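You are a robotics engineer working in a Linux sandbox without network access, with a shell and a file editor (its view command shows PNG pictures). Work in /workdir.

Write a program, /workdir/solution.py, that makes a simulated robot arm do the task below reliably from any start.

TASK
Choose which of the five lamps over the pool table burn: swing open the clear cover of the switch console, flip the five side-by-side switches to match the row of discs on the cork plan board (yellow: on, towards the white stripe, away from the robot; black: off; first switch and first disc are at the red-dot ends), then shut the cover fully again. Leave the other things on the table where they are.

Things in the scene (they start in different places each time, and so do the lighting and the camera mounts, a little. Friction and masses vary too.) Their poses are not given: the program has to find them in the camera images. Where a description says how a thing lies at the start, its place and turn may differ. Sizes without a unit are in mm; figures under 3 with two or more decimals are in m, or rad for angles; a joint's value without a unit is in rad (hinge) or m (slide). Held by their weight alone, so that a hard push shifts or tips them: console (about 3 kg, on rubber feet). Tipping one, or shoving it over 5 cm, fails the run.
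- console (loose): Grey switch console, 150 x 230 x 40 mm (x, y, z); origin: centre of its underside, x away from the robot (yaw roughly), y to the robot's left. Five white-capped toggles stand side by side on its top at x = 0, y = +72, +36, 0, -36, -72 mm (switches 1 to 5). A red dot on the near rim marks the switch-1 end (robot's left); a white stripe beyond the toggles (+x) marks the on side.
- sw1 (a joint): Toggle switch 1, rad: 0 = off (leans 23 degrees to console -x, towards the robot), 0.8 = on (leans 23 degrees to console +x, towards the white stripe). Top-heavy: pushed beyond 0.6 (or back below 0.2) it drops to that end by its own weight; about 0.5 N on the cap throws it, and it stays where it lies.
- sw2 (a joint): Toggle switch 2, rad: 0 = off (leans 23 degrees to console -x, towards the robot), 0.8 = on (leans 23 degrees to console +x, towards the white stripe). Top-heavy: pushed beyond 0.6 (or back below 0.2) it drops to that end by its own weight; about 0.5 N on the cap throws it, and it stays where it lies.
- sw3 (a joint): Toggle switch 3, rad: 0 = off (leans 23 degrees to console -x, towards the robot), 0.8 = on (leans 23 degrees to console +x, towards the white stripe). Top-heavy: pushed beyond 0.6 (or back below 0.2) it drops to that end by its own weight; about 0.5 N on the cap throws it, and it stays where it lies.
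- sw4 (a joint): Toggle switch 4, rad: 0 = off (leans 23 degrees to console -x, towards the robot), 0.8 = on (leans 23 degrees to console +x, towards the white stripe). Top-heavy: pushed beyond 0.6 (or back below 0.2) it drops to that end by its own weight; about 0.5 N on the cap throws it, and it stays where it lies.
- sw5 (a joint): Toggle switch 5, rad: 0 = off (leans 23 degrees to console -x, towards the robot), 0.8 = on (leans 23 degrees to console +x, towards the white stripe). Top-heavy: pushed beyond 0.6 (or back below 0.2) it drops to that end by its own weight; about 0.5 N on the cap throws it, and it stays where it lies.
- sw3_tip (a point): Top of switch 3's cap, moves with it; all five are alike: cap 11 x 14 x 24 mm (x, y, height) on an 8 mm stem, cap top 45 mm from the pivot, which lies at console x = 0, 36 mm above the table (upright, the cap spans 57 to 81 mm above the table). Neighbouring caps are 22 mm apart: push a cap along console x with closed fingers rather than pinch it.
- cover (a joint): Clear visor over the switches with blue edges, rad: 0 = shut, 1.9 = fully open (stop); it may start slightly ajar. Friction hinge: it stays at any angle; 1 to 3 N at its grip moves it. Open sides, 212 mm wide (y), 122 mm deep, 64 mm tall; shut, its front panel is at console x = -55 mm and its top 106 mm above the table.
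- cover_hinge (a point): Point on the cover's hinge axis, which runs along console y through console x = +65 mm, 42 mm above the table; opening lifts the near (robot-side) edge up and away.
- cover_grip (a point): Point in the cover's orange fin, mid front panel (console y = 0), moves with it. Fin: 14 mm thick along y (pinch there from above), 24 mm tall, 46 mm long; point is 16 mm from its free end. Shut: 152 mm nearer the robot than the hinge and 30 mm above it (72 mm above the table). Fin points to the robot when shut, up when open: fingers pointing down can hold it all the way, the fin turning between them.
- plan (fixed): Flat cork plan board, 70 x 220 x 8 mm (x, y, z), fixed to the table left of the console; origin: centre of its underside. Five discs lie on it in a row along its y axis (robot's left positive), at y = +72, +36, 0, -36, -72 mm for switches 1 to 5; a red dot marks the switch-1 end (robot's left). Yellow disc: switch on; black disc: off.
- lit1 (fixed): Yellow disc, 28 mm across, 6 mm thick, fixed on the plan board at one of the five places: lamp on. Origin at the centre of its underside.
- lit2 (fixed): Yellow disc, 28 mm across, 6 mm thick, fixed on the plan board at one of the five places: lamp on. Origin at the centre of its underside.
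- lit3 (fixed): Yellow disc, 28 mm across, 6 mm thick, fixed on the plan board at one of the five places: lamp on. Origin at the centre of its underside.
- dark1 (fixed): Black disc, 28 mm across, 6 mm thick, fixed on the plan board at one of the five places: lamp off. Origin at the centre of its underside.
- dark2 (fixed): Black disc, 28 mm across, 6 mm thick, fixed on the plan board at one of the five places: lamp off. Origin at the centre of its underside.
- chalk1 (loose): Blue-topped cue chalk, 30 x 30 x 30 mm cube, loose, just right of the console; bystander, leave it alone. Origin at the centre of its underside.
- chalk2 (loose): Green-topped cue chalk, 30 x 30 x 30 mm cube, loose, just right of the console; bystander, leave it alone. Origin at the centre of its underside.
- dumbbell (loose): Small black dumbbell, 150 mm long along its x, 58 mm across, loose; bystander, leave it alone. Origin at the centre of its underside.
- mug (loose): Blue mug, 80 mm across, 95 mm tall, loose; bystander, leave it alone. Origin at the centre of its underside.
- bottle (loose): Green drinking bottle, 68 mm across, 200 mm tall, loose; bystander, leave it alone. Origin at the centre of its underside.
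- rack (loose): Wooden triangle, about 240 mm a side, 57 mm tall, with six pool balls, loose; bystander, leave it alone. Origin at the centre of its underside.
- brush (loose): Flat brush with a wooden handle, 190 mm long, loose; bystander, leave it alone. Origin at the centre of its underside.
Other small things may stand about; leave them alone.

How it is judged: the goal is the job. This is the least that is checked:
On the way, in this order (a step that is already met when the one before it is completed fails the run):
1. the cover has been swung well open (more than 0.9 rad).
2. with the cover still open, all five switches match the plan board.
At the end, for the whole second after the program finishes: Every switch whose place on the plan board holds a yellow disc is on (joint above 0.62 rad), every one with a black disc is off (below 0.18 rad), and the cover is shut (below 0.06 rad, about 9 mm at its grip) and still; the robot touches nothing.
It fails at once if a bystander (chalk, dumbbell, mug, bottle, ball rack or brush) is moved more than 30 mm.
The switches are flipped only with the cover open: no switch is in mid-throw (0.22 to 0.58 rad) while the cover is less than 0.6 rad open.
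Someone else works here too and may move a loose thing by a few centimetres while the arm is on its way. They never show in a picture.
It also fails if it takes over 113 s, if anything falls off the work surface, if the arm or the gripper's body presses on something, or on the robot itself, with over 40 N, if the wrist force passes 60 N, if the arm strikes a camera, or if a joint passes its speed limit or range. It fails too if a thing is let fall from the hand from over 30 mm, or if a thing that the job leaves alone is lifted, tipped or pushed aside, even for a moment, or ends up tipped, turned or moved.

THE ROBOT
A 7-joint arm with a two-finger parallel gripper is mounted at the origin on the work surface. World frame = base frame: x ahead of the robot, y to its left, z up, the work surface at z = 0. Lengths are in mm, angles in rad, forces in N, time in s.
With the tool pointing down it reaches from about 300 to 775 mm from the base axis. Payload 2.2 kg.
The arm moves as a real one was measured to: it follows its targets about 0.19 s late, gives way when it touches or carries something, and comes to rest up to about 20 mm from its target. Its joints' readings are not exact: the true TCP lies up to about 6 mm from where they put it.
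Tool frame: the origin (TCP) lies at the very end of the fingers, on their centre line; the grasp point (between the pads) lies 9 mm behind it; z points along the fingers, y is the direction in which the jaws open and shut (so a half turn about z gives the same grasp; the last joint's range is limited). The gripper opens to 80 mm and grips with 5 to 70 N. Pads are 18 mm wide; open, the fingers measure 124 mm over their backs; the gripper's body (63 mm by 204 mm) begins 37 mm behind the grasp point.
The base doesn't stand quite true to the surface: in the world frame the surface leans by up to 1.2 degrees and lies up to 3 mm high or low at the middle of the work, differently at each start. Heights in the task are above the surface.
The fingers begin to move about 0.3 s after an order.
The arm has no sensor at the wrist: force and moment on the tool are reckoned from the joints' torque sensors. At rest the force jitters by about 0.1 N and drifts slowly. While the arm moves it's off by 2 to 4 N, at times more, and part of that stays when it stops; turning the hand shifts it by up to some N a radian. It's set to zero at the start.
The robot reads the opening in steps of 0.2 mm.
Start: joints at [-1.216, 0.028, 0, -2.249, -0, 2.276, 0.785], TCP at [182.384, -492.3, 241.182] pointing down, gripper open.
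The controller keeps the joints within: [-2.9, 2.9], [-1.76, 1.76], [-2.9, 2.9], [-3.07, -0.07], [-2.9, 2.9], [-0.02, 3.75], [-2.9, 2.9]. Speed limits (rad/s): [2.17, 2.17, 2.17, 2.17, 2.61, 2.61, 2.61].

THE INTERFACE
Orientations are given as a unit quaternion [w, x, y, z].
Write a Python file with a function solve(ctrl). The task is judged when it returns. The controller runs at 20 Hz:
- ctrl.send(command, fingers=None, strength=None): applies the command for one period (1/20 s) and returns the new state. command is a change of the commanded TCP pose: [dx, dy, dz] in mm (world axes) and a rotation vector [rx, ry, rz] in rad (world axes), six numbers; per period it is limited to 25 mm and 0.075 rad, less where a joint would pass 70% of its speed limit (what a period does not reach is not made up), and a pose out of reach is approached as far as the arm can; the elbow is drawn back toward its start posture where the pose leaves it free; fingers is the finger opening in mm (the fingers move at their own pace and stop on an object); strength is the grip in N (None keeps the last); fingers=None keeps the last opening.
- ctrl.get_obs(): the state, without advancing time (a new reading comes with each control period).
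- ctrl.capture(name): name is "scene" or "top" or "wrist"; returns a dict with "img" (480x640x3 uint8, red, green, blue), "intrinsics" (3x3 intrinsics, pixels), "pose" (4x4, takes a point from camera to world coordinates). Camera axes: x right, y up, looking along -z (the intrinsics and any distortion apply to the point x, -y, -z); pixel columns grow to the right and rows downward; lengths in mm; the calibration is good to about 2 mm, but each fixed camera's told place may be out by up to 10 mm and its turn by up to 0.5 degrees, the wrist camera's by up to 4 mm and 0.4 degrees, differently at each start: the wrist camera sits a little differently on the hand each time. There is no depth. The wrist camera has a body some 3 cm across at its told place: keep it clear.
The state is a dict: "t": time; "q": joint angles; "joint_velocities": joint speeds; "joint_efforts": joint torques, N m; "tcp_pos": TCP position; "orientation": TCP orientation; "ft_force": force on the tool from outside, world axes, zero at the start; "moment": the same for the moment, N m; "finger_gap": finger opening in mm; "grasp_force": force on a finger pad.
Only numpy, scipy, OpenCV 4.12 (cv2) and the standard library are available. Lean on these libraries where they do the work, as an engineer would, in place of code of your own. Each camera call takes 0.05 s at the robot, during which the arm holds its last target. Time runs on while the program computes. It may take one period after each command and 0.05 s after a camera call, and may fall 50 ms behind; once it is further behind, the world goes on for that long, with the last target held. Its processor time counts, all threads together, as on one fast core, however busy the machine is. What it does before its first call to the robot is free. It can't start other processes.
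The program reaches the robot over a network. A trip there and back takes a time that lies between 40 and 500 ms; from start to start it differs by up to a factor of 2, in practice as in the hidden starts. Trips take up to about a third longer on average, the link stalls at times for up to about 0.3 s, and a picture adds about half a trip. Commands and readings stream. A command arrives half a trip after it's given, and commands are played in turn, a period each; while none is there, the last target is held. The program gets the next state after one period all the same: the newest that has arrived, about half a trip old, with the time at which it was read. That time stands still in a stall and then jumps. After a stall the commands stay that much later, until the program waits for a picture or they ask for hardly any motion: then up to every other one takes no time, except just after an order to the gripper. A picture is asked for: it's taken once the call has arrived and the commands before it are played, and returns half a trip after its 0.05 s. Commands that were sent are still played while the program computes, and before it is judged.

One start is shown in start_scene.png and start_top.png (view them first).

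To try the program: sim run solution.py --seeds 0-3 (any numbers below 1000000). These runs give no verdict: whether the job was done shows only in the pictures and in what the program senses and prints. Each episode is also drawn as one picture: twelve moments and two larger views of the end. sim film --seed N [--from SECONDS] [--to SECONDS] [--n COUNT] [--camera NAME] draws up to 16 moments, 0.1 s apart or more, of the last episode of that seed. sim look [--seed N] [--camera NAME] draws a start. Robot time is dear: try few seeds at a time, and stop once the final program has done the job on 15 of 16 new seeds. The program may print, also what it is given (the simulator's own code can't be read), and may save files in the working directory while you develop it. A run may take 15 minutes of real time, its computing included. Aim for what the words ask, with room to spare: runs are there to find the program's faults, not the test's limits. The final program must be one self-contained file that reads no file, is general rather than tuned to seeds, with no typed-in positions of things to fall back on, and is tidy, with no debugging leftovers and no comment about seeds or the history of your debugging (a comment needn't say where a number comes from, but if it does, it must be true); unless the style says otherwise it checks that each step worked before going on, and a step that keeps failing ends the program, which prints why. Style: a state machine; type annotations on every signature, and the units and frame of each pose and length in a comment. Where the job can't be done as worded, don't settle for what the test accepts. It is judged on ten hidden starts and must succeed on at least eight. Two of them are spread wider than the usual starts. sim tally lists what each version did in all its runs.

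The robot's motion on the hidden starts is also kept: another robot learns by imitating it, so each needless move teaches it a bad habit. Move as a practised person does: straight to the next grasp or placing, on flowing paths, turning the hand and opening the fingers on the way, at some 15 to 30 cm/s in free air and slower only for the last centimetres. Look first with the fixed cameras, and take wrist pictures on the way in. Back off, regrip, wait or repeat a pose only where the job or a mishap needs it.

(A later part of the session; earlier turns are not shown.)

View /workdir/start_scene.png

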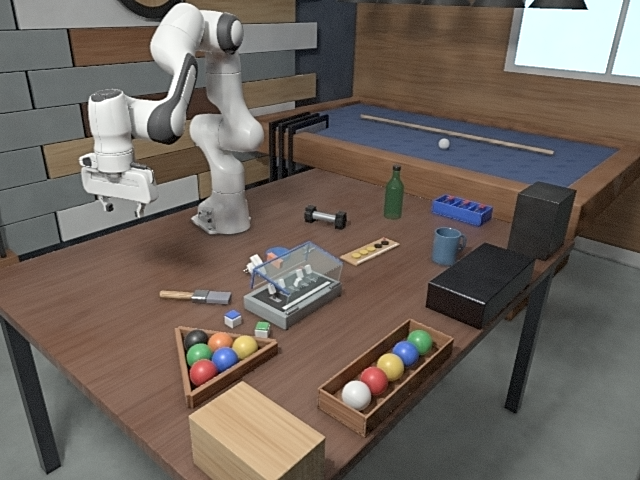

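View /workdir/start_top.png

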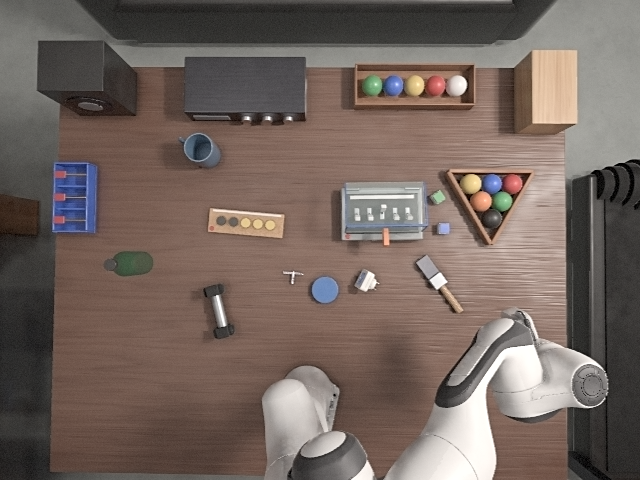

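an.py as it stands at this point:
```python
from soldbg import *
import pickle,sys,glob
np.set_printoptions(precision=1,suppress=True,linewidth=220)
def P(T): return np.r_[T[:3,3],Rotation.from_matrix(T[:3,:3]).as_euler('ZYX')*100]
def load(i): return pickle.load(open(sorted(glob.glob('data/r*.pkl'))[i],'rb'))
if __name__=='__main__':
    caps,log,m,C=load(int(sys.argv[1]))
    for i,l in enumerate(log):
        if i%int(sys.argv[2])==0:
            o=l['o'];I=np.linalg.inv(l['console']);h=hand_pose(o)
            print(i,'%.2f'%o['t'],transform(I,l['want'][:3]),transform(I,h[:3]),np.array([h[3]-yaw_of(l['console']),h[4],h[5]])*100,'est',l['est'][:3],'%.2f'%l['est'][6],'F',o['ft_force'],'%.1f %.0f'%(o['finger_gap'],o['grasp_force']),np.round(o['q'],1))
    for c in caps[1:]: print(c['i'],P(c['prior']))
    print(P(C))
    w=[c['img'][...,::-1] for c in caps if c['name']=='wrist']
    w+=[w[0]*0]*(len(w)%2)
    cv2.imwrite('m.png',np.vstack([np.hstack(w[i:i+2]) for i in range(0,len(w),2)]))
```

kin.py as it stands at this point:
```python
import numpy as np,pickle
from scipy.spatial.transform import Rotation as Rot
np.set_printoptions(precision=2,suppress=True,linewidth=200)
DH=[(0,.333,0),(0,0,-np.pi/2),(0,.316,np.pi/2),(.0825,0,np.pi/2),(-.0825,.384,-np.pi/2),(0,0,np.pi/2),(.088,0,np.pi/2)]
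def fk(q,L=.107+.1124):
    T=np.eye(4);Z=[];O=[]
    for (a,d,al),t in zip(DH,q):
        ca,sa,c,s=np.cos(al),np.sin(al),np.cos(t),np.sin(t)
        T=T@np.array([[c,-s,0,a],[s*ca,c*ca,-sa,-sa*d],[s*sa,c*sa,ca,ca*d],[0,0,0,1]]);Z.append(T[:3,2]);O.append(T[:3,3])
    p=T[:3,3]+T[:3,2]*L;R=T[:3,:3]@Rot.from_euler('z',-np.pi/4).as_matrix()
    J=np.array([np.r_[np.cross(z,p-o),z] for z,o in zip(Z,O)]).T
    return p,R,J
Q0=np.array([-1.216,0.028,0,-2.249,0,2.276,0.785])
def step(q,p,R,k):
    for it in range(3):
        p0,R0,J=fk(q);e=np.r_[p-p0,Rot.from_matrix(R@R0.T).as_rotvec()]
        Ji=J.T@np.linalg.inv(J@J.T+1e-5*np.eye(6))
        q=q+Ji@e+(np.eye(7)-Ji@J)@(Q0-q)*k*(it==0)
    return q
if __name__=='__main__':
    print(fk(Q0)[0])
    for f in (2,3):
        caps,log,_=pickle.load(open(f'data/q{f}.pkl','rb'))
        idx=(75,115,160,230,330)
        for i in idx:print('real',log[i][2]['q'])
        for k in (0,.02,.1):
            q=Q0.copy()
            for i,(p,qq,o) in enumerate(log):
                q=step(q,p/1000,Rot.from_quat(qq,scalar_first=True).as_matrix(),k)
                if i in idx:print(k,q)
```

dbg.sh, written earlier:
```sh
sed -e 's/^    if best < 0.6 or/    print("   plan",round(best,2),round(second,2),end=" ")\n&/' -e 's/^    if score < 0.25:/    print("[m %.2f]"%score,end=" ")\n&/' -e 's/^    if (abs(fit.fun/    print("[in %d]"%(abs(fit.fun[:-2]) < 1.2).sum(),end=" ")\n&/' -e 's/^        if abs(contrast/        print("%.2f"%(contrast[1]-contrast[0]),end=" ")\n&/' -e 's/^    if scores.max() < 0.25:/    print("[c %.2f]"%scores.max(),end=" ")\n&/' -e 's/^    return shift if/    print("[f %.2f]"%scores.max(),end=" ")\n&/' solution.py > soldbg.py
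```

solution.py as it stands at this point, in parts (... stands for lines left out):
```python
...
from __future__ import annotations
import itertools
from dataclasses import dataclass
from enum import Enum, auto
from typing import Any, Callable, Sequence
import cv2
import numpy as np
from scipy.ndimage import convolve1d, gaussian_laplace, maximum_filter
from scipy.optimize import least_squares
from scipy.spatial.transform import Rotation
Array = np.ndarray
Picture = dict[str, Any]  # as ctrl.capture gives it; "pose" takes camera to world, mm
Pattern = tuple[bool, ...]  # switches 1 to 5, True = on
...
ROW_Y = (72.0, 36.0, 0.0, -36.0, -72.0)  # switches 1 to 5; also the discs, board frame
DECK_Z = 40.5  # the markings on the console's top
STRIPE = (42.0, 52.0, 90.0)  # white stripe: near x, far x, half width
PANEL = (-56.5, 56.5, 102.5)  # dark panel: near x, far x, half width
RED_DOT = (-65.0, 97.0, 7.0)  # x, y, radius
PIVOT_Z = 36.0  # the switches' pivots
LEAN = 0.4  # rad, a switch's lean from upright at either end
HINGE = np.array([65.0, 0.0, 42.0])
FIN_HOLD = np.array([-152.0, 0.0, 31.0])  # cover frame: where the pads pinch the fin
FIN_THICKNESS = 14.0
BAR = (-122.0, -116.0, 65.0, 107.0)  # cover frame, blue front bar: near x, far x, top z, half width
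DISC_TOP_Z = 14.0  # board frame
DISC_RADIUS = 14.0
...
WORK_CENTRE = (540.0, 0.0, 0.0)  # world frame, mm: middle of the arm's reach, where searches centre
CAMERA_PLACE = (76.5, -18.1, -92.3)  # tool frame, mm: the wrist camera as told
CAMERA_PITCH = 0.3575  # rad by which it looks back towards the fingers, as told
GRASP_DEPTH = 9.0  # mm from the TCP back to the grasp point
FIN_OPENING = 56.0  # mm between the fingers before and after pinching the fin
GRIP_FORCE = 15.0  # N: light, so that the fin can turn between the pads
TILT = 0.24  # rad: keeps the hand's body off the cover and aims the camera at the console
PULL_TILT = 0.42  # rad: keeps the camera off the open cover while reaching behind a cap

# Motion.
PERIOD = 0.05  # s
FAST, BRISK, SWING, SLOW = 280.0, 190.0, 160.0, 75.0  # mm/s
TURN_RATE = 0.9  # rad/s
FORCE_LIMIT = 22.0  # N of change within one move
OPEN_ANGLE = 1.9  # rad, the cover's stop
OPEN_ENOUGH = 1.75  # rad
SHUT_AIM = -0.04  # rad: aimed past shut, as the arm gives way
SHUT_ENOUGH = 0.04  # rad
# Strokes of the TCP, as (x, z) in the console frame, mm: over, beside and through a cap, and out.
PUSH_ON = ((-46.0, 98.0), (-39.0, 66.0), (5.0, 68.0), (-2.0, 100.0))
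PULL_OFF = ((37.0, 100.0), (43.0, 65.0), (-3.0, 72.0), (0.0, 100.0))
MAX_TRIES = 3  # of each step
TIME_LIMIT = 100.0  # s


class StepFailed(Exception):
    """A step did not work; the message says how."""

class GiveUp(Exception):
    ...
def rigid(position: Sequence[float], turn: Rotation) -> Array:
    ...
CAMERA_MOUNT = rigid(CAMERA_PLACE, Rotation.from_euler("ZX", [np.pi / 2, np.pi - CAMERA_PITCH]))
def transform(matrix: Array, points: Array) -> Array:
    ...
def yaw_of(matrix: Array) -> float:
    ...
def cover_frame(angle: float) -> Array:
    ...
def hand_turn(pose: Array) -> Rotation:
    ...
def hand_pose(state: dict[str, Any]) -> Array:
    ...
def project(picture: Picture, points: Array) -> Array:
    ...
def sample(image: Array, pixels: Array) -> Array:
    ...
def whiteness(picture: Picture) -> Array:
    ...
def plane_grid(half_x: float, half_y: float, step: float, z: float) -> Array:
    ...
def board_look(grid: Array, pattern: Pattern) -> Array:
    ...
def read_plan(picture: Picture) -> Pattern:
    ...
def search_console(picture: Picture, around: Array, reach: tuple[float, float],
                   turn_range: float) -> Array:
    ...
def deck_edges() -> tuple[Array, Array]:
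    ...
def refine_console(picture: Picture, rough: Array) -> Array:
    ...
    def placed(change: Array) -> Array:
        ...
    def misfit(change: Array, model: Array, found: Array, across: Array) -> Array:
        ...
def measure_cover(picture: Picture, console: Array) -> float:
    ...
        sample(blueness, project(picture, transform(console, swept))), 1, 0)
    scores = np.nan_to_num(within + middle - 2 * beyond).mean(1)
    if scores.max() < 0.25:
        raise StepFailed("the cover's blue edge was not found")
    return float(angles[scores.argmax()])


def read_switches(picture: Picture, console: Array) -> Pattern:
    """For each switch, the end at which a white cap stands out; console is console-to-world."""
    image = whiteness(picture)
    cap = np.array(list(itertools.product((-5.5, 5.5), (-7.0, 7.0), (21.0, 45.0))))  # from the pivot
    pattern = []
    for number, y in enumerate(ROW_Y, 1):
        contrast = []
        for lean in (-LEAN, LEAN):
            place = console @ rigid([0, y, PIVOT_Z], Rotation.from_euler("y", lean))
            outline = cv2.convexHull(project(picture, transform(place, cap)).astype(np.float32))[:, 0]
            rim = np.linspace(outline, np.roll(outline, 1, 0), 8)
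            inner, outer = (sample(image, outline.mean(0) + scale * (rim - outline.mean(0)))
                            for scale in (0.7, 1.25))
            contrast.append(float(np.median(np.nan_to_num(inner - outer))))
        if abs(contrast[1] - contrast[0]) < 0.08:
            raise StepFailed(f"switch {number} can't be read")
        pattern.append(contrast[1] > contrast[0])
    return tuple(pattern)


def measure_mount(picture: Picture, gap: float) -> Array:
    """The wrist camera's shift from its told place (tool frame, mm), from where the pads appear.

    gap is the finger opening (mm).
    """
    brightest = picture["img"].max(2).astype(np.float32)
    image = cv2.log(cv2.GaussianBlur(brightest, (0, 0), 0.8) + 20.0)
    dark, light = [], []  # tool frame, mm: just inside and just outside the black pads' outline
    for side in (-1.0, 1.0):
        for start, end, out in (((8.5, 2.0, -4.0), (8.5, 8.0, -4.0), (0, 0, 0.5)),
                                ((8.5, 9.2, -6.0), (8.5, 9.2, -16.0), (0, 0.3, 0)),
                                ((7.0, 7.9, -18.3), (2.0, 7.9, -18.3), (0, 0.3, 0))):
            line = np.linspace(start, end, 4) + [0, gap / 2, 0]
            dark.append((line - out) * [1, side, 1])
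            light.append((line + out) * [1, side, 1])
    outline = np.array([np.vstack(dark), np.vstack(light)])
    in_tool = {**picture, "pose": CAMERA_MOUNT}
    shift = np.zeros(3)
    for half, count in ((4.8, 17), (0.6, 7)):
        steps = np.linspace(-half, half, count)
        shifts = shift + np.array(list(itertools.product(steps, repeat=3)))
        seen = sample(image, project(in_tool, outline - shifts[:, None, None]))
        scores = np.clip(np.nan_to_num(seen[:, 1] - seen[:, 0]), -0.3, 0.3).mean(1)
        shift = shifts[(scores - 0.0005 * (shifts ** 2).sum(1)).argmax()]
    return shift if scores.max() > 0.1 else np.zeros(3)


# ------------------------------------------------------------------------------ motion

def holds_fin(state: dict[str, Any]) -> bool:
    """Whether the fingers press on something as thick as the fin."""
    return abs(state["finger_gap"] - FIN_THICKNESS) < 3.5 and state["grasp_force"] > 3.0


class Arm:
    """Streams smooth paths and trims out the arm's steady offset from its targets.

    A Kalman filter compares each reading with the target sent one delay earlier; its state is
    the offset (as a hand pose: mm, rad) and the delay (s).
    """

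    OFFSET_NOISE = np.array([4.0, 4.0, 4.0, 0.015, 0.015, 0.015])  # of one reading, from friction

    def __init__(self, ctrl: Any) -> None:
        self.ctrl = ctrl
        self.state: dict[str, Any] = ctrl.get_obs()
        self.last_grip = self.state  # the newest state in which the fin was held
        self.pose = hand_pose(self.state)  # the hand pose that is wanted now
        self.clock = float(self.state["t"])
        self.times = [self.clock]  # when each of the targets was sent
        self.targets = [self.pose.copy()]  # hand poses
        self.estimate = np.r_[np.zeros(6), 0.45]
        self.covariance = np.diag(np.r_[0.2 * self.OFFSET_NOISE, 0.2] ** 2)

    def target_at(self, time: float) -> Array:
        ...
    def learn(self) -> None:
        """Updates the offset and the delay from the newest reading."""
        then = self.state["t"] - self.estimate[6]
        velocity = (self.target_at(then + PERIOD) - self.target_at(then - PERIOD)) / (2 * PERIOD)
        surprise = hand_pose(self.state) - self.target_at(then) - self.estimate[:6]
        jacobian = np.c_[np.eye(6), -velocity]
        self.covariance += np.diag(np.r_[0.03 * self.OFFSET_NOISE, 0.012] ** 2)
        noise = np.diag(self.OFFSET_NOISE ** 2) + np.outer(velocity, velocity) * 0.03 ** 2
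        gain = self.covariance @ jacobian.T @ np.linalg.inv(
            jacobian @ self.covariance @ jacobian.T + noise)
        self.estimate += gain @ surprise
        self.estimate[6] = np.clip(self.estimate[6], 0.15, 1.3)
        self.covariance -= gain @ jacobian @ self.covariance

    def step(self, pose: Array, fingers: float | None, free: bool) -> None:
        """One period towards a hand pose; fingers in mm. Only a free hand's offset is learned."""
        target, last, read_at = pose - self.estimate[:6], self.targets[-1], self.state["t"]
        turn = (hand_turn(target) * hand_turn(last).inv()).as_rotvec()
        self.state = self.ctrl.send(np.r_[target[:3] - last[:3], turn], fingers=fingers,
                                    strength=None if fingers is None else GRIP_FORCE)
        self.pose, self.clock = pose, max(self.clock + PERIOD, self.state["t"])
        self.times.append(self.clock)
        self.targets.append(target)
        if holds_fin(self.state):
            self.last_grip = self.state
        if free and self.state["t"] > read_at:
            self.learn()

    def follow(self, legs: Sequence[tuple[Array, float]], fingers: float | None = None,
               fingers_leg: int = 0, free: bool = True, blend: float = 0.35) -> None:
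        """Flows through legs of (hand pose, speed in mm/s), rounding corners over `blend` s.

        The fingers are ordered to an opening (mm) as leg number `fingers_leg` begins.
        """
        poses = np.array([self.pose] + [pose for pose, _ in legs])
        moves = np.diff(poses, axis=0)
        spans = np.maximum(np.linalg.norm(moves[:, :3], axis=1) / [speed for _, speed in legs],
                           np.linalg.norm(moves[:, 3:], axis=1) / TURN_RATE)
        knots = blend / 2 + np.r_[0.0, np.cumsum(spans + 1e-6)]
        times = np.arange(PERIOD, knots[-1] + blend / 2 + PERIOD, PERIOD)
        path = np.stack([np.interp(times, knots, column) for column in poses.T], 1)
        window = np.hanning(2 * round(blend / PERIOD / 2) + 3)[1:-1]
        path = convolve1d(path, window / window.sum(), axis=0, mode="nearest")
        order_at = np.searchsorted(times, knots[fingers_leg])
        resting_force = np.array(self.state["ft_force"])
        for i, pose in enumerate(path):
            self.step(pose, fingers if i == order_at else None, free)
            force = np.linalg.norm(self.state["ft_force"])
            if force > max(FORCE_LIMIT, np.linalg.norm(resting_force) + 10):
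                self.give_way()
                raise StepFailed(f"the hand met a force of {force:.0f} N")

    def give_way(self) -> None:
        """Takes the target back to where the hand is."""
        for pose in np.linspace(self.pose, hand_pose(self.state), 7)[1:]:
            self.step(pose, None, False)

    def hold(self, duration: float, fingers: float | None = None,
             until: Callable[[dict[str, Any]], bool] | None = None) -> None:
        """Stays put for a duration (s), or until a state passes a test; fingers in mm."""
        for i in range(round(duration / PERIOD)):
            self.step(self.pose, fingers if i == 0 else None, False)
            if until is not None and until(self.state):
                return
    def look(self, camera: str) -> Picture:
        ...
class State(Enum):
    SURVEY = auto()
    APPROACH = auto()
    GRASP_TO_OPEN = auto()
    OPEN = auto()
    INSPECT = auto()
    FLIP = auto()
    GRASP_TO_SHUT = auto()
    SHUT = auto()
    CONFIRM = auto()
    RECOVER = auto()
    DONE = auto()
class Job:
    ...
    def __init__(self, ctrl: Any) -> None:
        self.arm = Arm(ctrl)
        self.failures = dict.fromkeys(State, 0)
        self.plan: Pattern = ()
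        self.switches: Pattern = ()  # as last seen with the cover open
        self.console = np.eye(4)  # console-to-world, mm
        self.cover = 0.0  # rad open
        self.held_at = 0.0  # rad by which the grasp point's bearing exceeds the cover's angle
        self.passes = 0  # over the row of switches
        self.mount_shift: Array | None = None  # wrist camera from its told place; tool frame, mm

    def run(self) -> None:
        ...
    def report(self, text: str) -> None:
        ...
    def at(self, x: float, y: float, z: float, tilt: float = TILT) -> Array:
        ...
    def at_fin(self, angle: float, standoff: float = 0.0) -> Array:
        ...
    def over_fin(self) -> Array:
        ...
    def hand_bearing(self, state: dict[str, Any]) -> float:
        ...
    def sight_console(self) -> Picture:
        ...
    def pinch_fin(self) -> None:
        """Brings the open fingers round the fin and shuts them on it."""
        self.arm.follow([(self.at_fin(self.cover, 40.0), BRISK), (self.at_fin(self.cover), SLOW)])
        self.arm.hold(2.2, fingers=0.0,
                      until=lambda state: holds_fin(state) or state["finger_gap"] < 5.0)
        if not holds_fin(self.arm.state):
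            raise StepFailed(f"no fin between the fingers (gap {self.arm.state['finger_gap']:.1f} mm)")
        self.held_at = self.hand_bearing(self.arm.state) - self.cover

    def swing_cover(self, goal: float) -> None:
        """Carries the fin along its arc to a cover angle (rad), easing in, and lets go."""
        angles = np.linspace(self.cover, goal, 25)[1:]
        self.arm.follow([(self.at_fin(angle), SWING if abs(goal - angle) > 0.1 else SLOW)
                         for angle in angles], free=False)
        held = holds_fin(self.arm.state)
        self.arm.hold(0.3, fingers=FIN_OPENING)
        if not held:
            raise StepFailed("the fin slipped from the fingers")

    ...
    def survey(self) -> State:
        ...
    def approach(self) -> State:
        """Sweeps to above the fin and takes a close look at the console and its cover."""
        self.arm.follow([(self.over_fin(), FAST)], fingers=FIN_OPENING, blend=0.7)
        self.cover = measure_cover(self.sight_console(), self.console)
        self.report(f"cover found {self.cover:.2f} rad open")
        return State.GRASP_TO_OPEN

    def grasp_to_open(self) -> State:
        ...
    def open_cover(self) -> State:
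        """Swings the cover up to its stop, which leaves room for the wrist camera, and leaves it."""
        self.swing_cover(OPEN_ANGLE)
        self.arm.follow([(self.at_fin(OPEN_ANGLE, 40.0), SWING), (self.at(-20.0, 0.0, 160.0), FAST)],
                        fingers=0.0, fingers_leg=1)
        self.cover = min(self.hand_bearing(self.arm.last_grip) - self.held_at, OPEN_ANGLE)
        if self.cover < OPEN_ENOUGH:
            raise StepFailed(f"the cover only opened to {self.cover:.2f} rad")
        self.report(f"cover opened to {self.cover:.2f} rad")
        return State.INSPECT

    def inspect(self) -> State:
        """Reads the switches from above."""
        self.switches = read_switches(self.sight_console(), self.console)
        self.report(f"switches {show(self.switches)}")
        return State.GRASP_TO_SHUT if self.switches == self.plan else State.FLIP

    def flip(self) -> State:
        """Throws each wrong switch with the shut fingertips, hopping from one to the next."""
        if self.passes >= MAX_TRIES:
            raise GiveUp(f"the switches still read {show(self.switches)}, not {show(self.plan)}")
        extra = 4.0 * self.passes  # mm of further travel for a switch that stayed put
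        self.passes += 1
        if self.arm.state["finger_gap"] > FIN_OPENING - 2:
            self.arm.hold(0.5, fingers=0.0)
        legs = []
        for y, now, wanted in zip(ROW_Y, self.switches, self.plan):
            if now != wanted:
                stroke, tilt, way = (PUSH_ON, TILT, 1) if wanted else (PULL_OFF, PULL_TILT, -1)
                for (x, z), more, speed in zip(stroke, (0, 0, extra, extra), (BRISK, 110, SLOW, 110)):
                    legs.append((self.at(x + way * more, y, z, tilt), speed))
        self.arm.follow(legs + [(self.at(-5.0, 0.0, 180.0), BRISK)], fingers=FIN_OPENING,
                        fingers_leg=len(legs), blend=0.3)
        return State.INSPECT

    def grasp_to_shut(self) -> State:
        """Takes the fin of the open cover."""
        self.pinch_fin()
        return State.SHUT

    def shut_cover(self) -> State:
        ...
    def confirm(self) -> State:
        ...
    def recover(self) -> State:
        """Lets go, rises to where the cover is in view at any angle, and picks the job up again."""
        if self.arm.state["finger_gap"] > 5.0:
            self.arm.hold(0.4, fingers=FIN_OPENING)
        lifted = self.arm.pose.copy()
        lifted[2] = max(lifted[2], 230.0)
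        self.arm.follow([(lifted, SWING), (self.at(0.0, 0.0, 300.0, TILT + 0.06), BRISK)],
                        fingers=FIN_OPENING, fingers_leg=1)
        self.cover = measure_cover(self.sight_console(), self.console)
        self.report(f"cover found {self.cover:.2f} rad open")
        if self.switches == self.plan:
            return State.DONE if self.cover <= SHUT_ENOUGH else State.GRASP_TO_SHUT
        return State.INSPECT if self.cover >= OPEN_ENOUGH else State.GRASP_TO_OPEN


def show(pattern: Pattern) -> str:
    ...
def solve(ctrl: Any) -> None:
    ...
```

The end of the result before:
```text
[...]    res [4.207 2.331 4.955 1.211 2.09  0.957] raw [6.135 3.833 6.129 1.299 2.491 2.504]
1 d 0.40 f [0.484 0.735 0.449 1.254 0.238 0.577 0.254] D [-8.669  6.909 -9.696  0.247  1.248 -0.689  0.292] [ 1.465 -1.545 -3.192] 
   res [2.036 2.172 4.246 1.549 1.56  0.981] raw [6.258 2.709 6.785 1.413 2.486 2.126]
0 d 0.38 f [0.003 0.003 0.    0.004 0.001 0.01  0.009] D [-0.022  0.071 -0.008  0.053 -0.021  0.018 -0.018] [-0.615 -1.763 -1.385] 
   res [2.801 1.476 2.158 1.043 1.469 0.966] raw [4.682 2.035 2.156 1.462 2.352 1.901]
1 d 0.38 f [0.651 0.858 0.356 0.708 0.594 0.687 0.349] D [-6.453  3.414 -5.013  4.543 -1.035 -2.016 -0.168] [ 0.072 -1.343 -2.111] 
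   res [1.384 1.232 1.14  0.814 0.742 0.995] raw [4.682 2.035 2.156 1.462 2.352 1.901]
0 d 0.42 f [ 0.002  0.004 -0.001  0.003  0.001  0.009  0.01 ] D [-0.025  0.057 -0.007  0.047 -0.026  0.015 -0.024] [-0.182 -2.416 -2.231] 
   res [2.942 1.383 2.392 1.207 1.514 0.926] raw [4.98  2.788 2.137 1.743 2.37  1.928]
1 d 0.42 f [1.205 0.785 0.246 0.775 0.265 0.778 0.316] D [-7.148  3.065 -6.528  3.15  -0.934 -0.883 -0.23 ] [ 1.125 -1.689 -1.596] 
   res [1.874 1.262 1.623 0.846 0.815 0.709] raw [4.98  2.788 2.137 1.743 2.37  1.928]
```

```bash
cd /workdir; cat > id2.py <<'E'
from an import *
from kin import fk,DH
from scipy.ndimage import gaussian_filter1d as gf
np.set_printoptions(precision=3,suppress=True,linewidth=220)
Kq=np.diag([40,30,50,25,35,25,10.]);Kx=np.diag([750,750,750,15,15,15.])
Dq=np.diag([4,6,5,5,3,2,1.]);Dx=np.diag([37,37,37,2,2,2.])
def mass(q):
    T=np.eye(4);Z=[];O=[]
    for (a,d,al),t in zip(DH,q):
        ca,sa,c,s=np.cos(al),np.sin(al),np.cos(t),np.sin(t)
        T=T@np.array([[c,-s,0,a],[s*ca,c*ca,-sa,-sa*d],[s*sa,c*sa,ca,ca*d],[0,0,0,1]]);Z.append(T[:3,2]);O.append(T[:3,3])
    M=np.zeros((7,7))
    for p,m,n in ((O[3],6,3),(O[4],3,4),(O[6]+Z[6]*.1,2,7)):
        j=np.array([np.cross(z,p-o)*(i<n) for i,(z,o) in enumerate(zip(Z,O))]).T;M+=m*j.T@j
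    return M
def prep(log):
    t=np.array([l['o']['t'] for l in log]);ck=np.array([l['clock'] for l in log]);T=np.array([l['tgt'] for l in log])
    # hold through captures
    g=np.where(np.diff(ck)>.15)[0];ck2=np.insert(ck,g+1,ck[g+1]-.05);T=np.insert(T,g+1,T[g],0)
    _,u=np.unique(t,return_index=True);log=[log[i] for i in u];t=t[u]
    q=np.array([l['o']['q'] for l in log]);free=np.array([l['o']['grasp_force']<.5 for l in log])
    for x in t[1:][np.diff(t)>.15]: free&=~((t>x-.1)&(t<x+.5))
    H=np.array([hand_pose(l['o']) for l in log]);J=np.array([fk(x)[2] for x in q])
    qd=np.array([l['o']['joint_velocities'] for l in log])
    qdd=np.gradient(gf(qd,.8,axis=0),gf(t,.8),axis=0)
    return t,ck2,T,q,free,H,J,qd,qdd
if __name__=='__main__':
  D=[prep(load(int(i))[1]) for i in sys.argv[1:]]
  for k in (2,3):
    caps,log,_=pickle.load(open(f'data/q{k}.pkl','rb'));L=0;n=[]
    for p,qq,o in log:
        L=max(L+.05,o['t']);n.append(dict(o=o,clock=L,tgt=hand_pose(dict(tcp_pos=p,orientation=qq))))
    D.append(prep(n))
  for t,ck,T,q,free,H,J,qd,qdd in D:
    M=np.array([mass(x) for x in q]);C=np.array([j@np.linalg.inv(Kq+j.T@Kx@j) for j in J])
    s=np.zeros(7);S=[]
    for i in range(len(q)):
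        s=np.clip(s+(q[i]-q[max(i-1,0)])/.002,-1,1);S.append(s)
    S=np.array(S)
    for mode in (0,1):
      best=None
      for d in np.arange(.1,.5,.02):
        G=np.stack([np.interp(t-d,ck,c) for c in T.T],1)
        e=np.c_[(H-G)[:,:3]/1000,[(hand_turn(h)*hand_turn(g).inv()).as_rotvec() for h,g in zip(H,G)]]
        tau=np.stack([qd@Dq,np.einsum('nji,jk,nkl,nl->ni',J,Dx,J,qd),np.einsum('nij,nj->ni',M,qdd)*mode,qdd*mode],-1)
        A=np.concatenate([-C*S[:,None],-C@tau,np.tile(np.eye(6),(len(q),1,1))],2)
        W=np.array([1,1,1,.2,.2,.2])
        A=(A*W[:,None])[free].reshape(-1,17);b=(e*W)[free].ravel()
        x=np.linalg.lstsq(A,b,rcond=None)[0];r=(A@x-b).reshape(-1,6)
        c=(r**2).mean()
        if best is None or c<best[0]:best=(c,d,x,r.std(0)*1000,b.reshape(-1,6).std(0)*1000)
      print(mode,'d %.2f'%best[1],'f',best[2][:7],'D',best[2][7:11],best[2][11:14]*1000,'\n   res',best[3],'raw',best[4])
E
python3 id2.py -1
```

```text
0 d 0.40 f [-0.434  1.727 -0.513  1.106  0.021  0.283  0.182] D [ 0.457 -0.333 -0.     0.   ] [ 1.839 -1.124 -3.851] 
   res [1.963 2.904 4.934 1.177 1.995 0.956] raw [6.477 2.834 7.162 1.472 2.4   2.107]
1 d 0.38 f [-0.349  1.706 -0.483  1.178  0.111  0.289  0.198] D [ 0.584 -0.039  0.986 -0.091] [ 1.939 -1.198 -3.695] 
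   res [2.089 2.5   4.647 1.245 1.94  1.063] raw [6.982 2.646 8.015 1.608 2.465 1.777]
0 d 0.36 f [-0.164  1.005 -0.421  0.884  0.314  0.439  0.263] D [ 0.597  0.083  0.    -0.   ] [ 0.463 -1.271 -2.19 ] 
   res [2.072 1.522 1.175 1.128 1.126 1.224] raw [4.706 3.073 2.357 1.605 2.414 2.021]
1 d 0.36 f [-0.107  1.031 -0.372  0.893  0.321  0.442  0.263] D [ 0.59   0.068  0.433 -0.021] [ 0.565 -1.278 -2.214] 
   res [2.155 1.348 1.119 1.123 1.102 1.221] raw [4.706 3.073 2.357 1.605 2.414 2.021]
0 d 0.38 f [ 0.198  0.772 -0.366  0.935 -0.042  0.533  0.219] D [0.66 0.25 0.   0.  ] [ 1.069 -2.13  -1.402] 
   res [2.367 2.098 1.619 0.986 1.094 0.967] raw [4.699 4.467 2.416 1.999 2.657 2.871]
1 d 0.38 f [ 0.158  0.784 -0.354  0.945 -0.052  0.546  0.218] D [ 0.654  0.239  0.586 -0.   ] [ 1.245 -2.142 -1.4  ] 
   res [2.528 1.736 1.532 1.042 1.009 0.984] raw [4.699 4.467 2.416 1.999 2.657 2.871]
```

```bash
cd /workdir; sed -i 's/D=\[prep(load(int(i))\[1\]) for/D=[prep(load(int(i))[1][:410]) for/' id2.py; python3 id2.py -1 | head -4
cat > pl.py <<'E'
from an import *
# side view (console x-z) of wanted and measured TCP paths
def side(log):
    im=np.full((640,960,3),255,np.uint8);s=3.2
    f=lambda p:tuple(np.int32([(p[0]+120)*s,640-(p[2]-25)*s]))
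    for a in(-.4,.4):
        c=transform(rigid([0,0,36],Rotation.from_euler('y',a)),np.array([[-5.5,0,21],[5.5,0,21],[5.5,0,45],[-5.5,0,45]]))
        cv2.polylines(im,[np.array([f(p) for p in c])],1,(0,150,0))
    for k,col in((0,(255,120,0)),(1,(0,0,255))):
        cv2.polylines(im,[np.array([f(transform(np.linalg.inv(l['console']),l['o']['tcp_pos'] if k else l['want'][:3])) for l in log])],0,col,1,cv2.LINE_AA)
    return im
if __name__=='__main__':
    w=[side(load(int(i))[1]) for i in sys.argv[1:]];w+=[w[0]*0]*(len(w)%2)
    cv2.imwrite('m.png',np.vstack([np.hstack(w[i:i+2]) for i in range(0,len(w),2)]))
E
python3 pl.py -1
```

View /workdir/m.png

```text
0 d 0.38 f [-0.152  1.423 -0.269  1.142  0.099  0.316  0.203] D [ 0.545 -0.105 -0.     0.   ] [ 1.531 -1.294 -2.688] 
   res [2.154 2.573 1.973 1.072 1.883 0.954] raw [6.934 2.686 4.678 1.652 2.509 1.806]
1 d 0.36 f [-0.069  1.395 -0.231  1.178  0.19   0.319  0.222] D [ 0.691  0.199  0.71  -0.064] [ 1.606 -1.378 -2.604] 
   res [2.146 2.213 1.824 1.14  1.854 1.104] raw [7.789 3.707 5.348 1.802 2.633 1.66 ]
```

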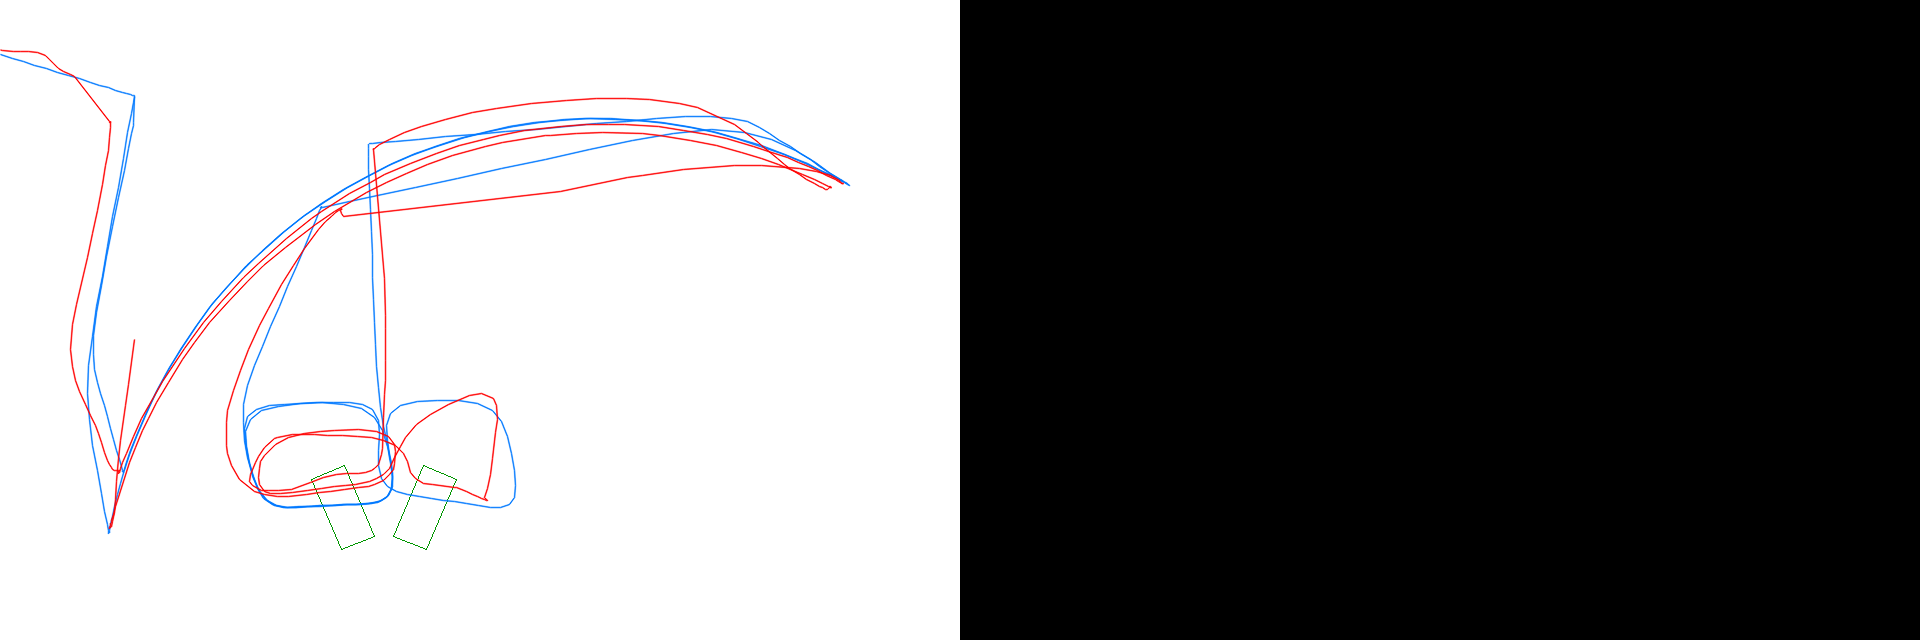

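```bash
cd /workdir; cat > id3.py <<'E'
from id2 import *
D=[prep(load(int(i))[1][:410]) for i in sys.argv[1:]]
for k in (2,3):
    caps,log,_=pickle.load(open(f'data/q{k}.pkl','rb'));L=0;n=[]
    for p,qq,o in log:
        L=max(L+.05,o['t']);n.append(dict(o=o,clock=L,tgt=hand_pose(dict(tcp_pos=p,orientation=qq))))
    D.append(prep(n))
W=np.array([1,1,1,.15,.15,.15])
def tw(a,b): return np.c_[(a-b)[:,:3]/1000,(Rotation.concatenate([hand_turn(h) for h in a])*Rotation.concatenate([hand_turn(h) for h in b]).inv()).as_rotvec()]
def feats(X,d,b):
    t,ck,T,q,free,H,J,qd,qdd=X
    G=lambda s:np.stack([np.interp(t-d+s,ck,c) for c in T.T],1)
    e=tw(H,G(0));v=tw(G(.05),G(-.05))/.1;a=(tw(G(.1),G(0))-tw(G(0),G(-.1)))/.01
    Ji=np.array([j.T@np.linalg.inv(j@j.T+1e-3*np.eye(6)) for j in J]);C=np.array([j@np.linalg.inv(Kq+j.T@Kx@j) for j in J])
    w=np.einsum('nij,nj->ni',Ji,v);wa=np.einsum('nij,nj->ni',Ji,a);M=np.array([mass(x) for x in q])
    s=np.zeros(7);S=[]
    for i in range(len(q)):
        s=np.clip(s+w[i]*.05/b,-1,1);S.append(s)
    S=np.array(S)
    tau=np.stack([w@Dq,np.einsum('nij,nj->ni',M,wa)],-1)
    A=np.concatenate([-C*S[:,None],-C@tau,-a[...,None],-v[...,None]],2)
    A=(A*W[:,None])[free];e=(e*W)[free]
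    return (A-A.mean(0)).reshape(-1,11),(e-e.mean(0)).ravel()
ds=[.42]*(len(D)-2)+[.38,.40]
for b in (.002,.005,.01):
  F=[feats(X,d,b) for X,d in zip(D,ds)]
  for use in ([0,1,2,3,4,5,6,10],[0,1,2,3,4,5,6,7,10],[0,1,2,3,4,5,6,7,9,10],list(range(11))):
    A=np.vstack([f[0] for f in F])[:,use];y=np.concatenate([f[1] for f in F])
    x=np.linalg.lstsq(A,y,rcond=None)[0]
    print(b,x,'res',(F[0][0][:,use]@x-F[0][1]).reshape(-1,6).std(0)[:3]*1000,(A@x-y).reshape(-1,6).std(0)[:3]*1000)
print(F[0][1].reshape(-1,6).std(0)*1000)
E
python3 id3.py -1
```

```text
0.002 [-0.045  1.209 -0.617  1.208  0.07   0.364  0.21  -0.011] res [4.19  3.558 2.821] [3.66  2.901 2.181]
0.002 [ 0.18   0.595 -0.241  0.88  -0.08   0.177  0.163  0.761 -0.029] res [3.705 3.394 2.239] [3.188 2.683 1.66 ]
0.002 [ 0.17   0.589 -0.244  0.876 -0.078  0.175  0.163  0.769 -0.001 -0.029] res [3.595 3.456 2.099] [3.141 2.749 1.599]
0.002 [ 0.189  0.615 -0.259  0.841 -0.109  0.176  0.153  0.785 -0.911  0.003 -0.029] res [3.529 3.436 1.859] [3.073 2.721 1.493]
0.005 [-0.119  1.305 -0.653  1.342  0.167  0.424  0.246 -0.011] res [3.777 3.574 2.612] [3.317 2.883 2.048]
0.005 [ 0.114  0.736 -0.269  1.068  0.026  0.259  0.205  0.668 -0.027] res [3.41  3.433 2.147] [2.932 2.692 1.593]
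0.005 [ 0.101  0.726 -0.283  1.062  0.027  0.256  0.205  0.676 -0.001 -0.027] res [3.337 3.475 2.048] [2.902 2.737 1.548]
0.005 [ 0.12   0.732 -0.278  1.029 -0.004  0.253  0.196  0.697 -0.795  0.003 -0.027] res [3.281 3.461 1.86 ] [2.842 2.715 1.46 ]
0.01 [-0.167  1.428 -0.618  1.489  0.28   0.461  0.275 -0.011] res [3.294 3.576 2.412] [2.787 2.879 1.884]
0.01 [ 0.037  0.901 -0.321  1.275  0.144  0.318  0.24   0.577 -0.025] res [3.004 3.465 2.032] [2.472 2.708 1.493]
0.01 [ 0.028  0.891 -0.335  1.27   0.144  0.316  0.239  0.582 -0.001 -0.025] res [2.967 3.484 1.982] [2.456 2.732 1.47 ]
0.01 [ 0.043  0.883 -0.32   1.241  0.116  0.311  0.232  0.605 -0.652  0.003 -0.025] res [2.936 3.476 1.855] [2.409 2.714 1.398]
[6.303 4.082 3.958 1.037 1.845 1.958]
```

```bash
cd /workdir; python3 - <<'E'
s=open('solution.py').read()
def rep(a,b):
    global s
    assert a in s,a
    s=s.replace(a,b)
a=s.index("def read_switches");b=s.index("def measure_mount")
s=s[:a]+'''def measure_switches(picture: Picture, console: Array) -> Array:
    """Each switch's lean (rad from upright, + = on): where its white cap's outline stands out.

    console is the console-to-world transform (mm).
    """
    image = whiteness(picture)
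    cap = np.array(list(itertools.product((-5.5, 5.5), (-7.0, 7.0), (21.0, 45.0))))  # mm from the pivot
    leans = np.linspace(-LEAN - 0.04, LEAN + 0.04, 45)
    leaning = np.einsum("aij,nj->ani", Rotation.from_euler("y", leans[:, None]).as_matrix(), cap)
    found = []
    for number, y in enumerate(ROW_Y, 1):
        scores = []
        for corners in project(picture, transform(console, leaning + [0.0, y, PIVOT_Z])):
            outline = cv2.convexHull(corners.astype(np.float32))[:, 0]
            sides = np.roll(outline, -1, 0) - outline
            lengths = np.linalg.norm(sides, axis=1)
            outward = sides[:, ::-1] * [1, -1] / lengths[:, None]
            rim = outline + np.linspace(0.15, 0.85, 5)[:, None, None] * sides
            inside, outside = sample(image, np.array([rim - 2.5 * outward, rim + 1.5 * outward]))
            contrast = np.clip(np.nan_to_num(inside - outside), -0.3, 0.3).mean(0)
            scores.append(np.average(contrast, weights=np.sqrt(lengths)))
        if max(scores) < 0.08:
            raise StepFailed(f"the cap of switch {number} was not found")
        found.append(leans[np.argmax(scores)])
    return np.array(found)


'''+s[b:]
a=s.index("class Arm:")
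s=s[:a]+'''def jacobian(joints: Array) -> Array:
    """6x7 matrix from joint speeds (rad/s) to the TCP's twist (world frame; m/s, rad/s)."""
    frame, axes, origins = np.eye(4), [], []
    for (length, offset, twist), angle in zip(LINKS, joints):
        turn = Rotation.from_euler("XZ", [twist, angle])
        frame = frame @ rigid([length, -np.sin(twist) * offset, np.cos(twist) * offset], turn)
        axes.append(frame[:3, 2])
        origins.append(frame[:3, 3])
    tcp = origins[-1] + TCP_OFFSET * axes[-1]
    return np.c_[np.cross(axes, (tcp - origins) / 1000), axes].T


'''+s[a:]
rep('''# Motion.
''','''# The arm. Links are (a, d in mm; alpha in rad), modified Denavit-Hartenberg. The springs and the
# drag are an approximate model, scaled to logged motion, of how it falls behind its targets.
LINKS = ((0, 333, 0), (0, 0, -np.pi / 2), (0, 316, np.pi / 2), (82.5, 0, np.pi / 2),
         (-82.5, 384, -np.pi / 2), (0, 0, np.pi / 2), (88, 0, np.pi / 2))
TCP_OFFSET = 219.4  # mm along the last joint's axis
JOINT_SPRINGS = np.diag([40.0, 30.0, 50.0, 25.0, 35.0, 25.0, 10.0])  # N m/rad
TOOL_SPRINGS = np.diag([750.0, 750.0, 750.0, 15.0, 15.0, 15.0])  # N/m, N m/rad
DRY_DRAG = np.array([0.1, 0.9, 0.0, 1.2, 0.15, 0.3, 0.22])  # N m
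VISCOUS_DRAG = np.array([2.0, 3.6, 2.5, 3.0, 1.8, 1.2, 0.6])  # N m s/rad
DRAG_ONSET = 0.01  # rad of a joint's travel over which its dry drag builds up

# Motion.
''')
rep('''    """Streams smooth paths and trims out the arm's steady offset from its targets.

    A Kalman filter compares each reading with the target sent one delay earlier; its state is
    the offset (as a hand pose: mm, rad) and the delay (s).''','''    """Streams smooth paths, leading against joint drag and trimming out any steady offset.

    A Kalman filter compares each reading with the target of one delay earlier; its state is
    the offset (as a hand pose: mm, rad) and the delay (s).''')
rep('''        self.estimate = np.r_''','''        self.sent = (self.pose[:3], hand_turn(self.pose))  # target plus lead: world frame, mm
        self.drag_side = np.zeros(7)  # -1 to 1: the way each joint last moved
        self.estimate = np.r_''')
a=s.index("    def step(self");b=s.index("        self.pose, self.clock = pose")
s=s[:a]+'''    def lead(self, pose: Array) -> Array:
        """The shift (world frame, mm) and turn (rad) that overcome drag on the way to a hand pose."""
        move = np.r_[(pose[:3] - self.pose[:3]) / 1000,
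                     (hand_turn(pose) * hand_turn(self.pose).inv()).as_rotvec()]
        jac = jacobian(self.state["q"])
        travel = jac.T @ np.linalg.solve(jac @ jac.T + 1e-3 * np.eye(6), move)  # rad, by joint
        self.drag_side = np.clip(self.drag_side + travel / DRAG_ONSET, -1.0, 1.0)
        torque = DRY_DRAG * self.drag_side + VISCOUS_DRAG * travel / PERIOD
        give = jac @ np.linalg.solve(JOINT_SPRINGS + jac.T @ TOOL_SPRINGS @ jac, torque)
        return np.r_[give[:3] * 1000, give[3:]]

    def step(self, pose: Array, fingers: float | None, free: bool) -> None:
        """One period towards a hand pose; fingers in mm. Only a free hand's offset is learned."""
        target, lead, read_at = pose - self.estimate[:6], self.lead(pose), self.state["t"]
        place, turn = target[:3] + lead[:3], Rotation.from_rotvec(lead[3:]) * hand_turn(target)
        command = np.r_[place - self.sent[0], (turn * self.sent[1].inv()).as_rotvec()]
        self.state = self.ctrl.send(command, fingers=fingers,
                                    strength=None if fingers is None else GRIP_FORCE)
        self.sent = (place, turn)
'''+s[b:]
rep('''        jacobian = np.c_[np.eye(6), -velocity]''','''        slope = np.c_[np.eye(6), -velocity]''')
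rep('''        gain = self.covariance @ jacobian.T @ np.linalg.inv(
            jacobian @ self.covariance @ jacobian.T + noise)''','''        gain = self.covariance @ slope.T @ np.linalg.inv(slope @ self.covariance @ slope.T + noise)''')
rep("gain @ jacobian @","gain @ slope @")
rep('''fingers: float | None = None,
               fingers_leg: int = 0, free: bool = True,''','''fingers: dict[int, float] | None = None,
               free: bool = True,''')
rep("The fingers are ordered to an opening (mm) as leg number `fingers_leg` begins.","`fingers` maps a leg's index to an opening (mm) that is ordered as the leg begins.")
rep("order_at = np.searchsorted(times, knots[fingers_leg])","orders = {np.searchsorted(times, knots[leg]): gap for leg, gap in (fingers or {}).items()}")
rep("fingers if i == order_at else None","orders.get(i)")
rep('''        self.arm.follow([(self.at_fin(self.cover, 40.0), BRISK), (self.at_fin(self.cover), SLOW)])
        self.arm.hold(2.2, fingers=0.0,
                      until=''','''        self.arm.follow([(self.at_fin(self.cover, standoff), speed)
                         for standoff, speed in ((40.0, BRISK), (12.0, STEADY), (0.0, SLOW))],
                        fingers={2: 0.0})
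        self.arm.hold(2.2, until=''')
rep("FAST, BRISK, SWING, SLOW = 280.0, 190.0, 160.0, 75.0","FAST, BRISK, SWING, STEADY, SLOW = 280.0, 190.0, 160.0, 110.0, 70.0")
rep("self.arm.hold(0.3, fingers=FIN_OPENING)","self.arm.hold(0.2, fingers=FIN_OPENING)")
rep("fingers=FIN_OPENING, blend=0.7","fingers={0: FIN_OPENING}, blend=0.7")
rep("fingers=0.0, fingers_leg=1","fingers={1: 0.0}")
rep("fingers=FIN_OPENING, fingers_leg=1","fingers={1: FIN_OPENING}")
rep("self.at(-20.0, 0.0, 160.0)","self.at(-25.0, 0.0, 165.0)")
rep("SHUT_AIM = -0.04","SHUT_AIM = -0.05")
a=s.index("    def inspect(self)");b=s.index("    def grasp_to_shut")
s=s[:a]+'''    def inspect(self) -> State:
        """Sees from above which switches don't lie fully at the end that the plan asks for."""
        leans = measure_switches(self.sight_console(), self.console)
        self.wrong = [i for i, on in enumerate(self.plan)
                      if (leans[i] if on else -leans[i]) < LEAN_ENOUGH]
        self.report("switch angles " + " ".join(f"{lean + LEAN:.2f}" for lean in leans))
        return State.FLIP if self.wrong else State.GRASP_TO_SHUT

    def flip(self) -> State:
        """Throws each wrong switch with the shut fingertips, hopping from one to the next."""
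        if self.passes >= MAX_TRIES:
            raise GiveUp(f"switch {self.wrong[0] + 1} can't be thrown")
        further = 4.0 * self.passes  # mm, for a switch that an earlier stroke left short
        self.passes += 1
        legs = []
        for i in self.wrong:
            stroke, tilt, way = (PUSH_ON, TILT, 1) if self.plan[i] else (PULL_OFF, PULL_TILT, -1)
            for x, z, speed in stroke:
                beyond = way * further if x * way > -10 else 0.0
                legs.append((self.at(x + beyond, ROW_Y[i], z, tilt), speed))
        self.arm.follow(legs + [(self.at(-10.0, 0.0, 180.0), BRISK)],
                        fingers={0: 0.0, len(legs): FIN_OPENING}, blend=0.3)
        return State.INSPECT

'''+s[b:]
a=s.index("# Strokes of");b=s.index("MAX_TRIES =")
s=s[:a]+'''LEAN_ENOUGH = 0.3  # rad from upright: a switch counts as thrown
# Strokes of the TCP, as (x, z in the console frame, mm; speed in mm/s): to above the starting
# place, down beside the cap, through it, easing into the end of the throw, and up.
PUSH_ON = ((-45.0, 100.0, BRISK), (-41.0, 65.0, STEADY), (-4.0, 66.0, SLOW),
           (3.0, 67.0, SLOW / 2), (-1.0, 102.0, STEADY))
PULL_OFF = ((41.0, 102.0, BRISK), (46.0, 64.0, STEADY), (3.0, 68.0, SLOW),
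            (-4.0, 68.0, SLOW / 2), (0.0, 102.0, STEADY))
'''+s[b:]
rep("        self.switches: Pattern = ()  # as last seen with the cover open\n","        self.wrong = list(range(len(ROW_Y)))  # indices of the switches not yet seen to be right\n")
rep("if self.switches == self.plan:","if not self.wrong:")
open('solution.py','w').write(s)
E
sed -i 's|-e .s/^        if abs(contrast/[^/]*/. |-e '"'"'s/^        if max(scores) < 0.08/        print("%.2f\\/%.2f"%(max(scores),max(np.array(scores)[abs(leans-leans[np.argmax(scores)])>.12])),end=" ")\\n\&/'"'"' |' dbg.sh; sh dbg.sh
cat > t6.py <<'E'
from an import *
import time
np.set_printoptions(precision=2)
for i in sys.argv[1:]:
    caps,log,m,C=load(int(i))
    for c in caps:
        if c['name']!='wrist':continue
        c={**c,'pose':c['pose']@rigid(CAMERA_MOUNT[:3,:3].T@m,Rotation.identity())}
        T=refine_console(c,search_console(c,c['prior'],(75,75),.32))
        t=time.process_time()
        try: print(P(T),measure_switches(c,T)+.4,end=' ');print('%.3f'%measure_cover(c,T))
        except StepFailed as e: print(e)
print(time.process_time()-t)
from kin import fk
q=log[100]['o']['q'];print(abs(fk(q)[2]-jacobian(q)).max())
E
python3 t6.py -1
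```

```text
[m 0.60] [in 123] 0.11/0.04 0.19/0.09 0.30/0.16 0.21/0.04 0.18/0.01 [535.56 -45.6    8.41 -27.24  -0.37  -0.54] [-0.02 -0.02  0.78  0.    0.  ] [c 0.78] 0.088
[m 0.48] [in 130] 0.10/0.06 0.27/0.17 0.27/0.05 0.27/0.03 0.24/-0.01 [535.89 -47.91   8.21 -26.93  -1.22   1.13] [0.02 0.02 0.8  0.   0.  ] [c 0.03] the cover's blue edge was not found
[m 0.55] [in 137] 0.15/0.03 0.29/0.11 0.27/0.13 0.27/0.06 0.25/0.05 [535.41 -47.97   8.08 -26.89  -1.16   0.37] [0.8 0.8 0.3 0.  0.8] [c 0.03] the cover's blue edge was not found
[m 0.57] [in 142] 0.21/0.05 0.30/0.13 0.26/0.17 0.23/0.03 0.23/0.03 [535.53 -45.47   8.58 -26.8   -0.76   0.42] [0.8  0.78 0.26 0.   0.8 ] [c 0.71] 0.020
0.01778439300000012
5.551115123125783e-16
```

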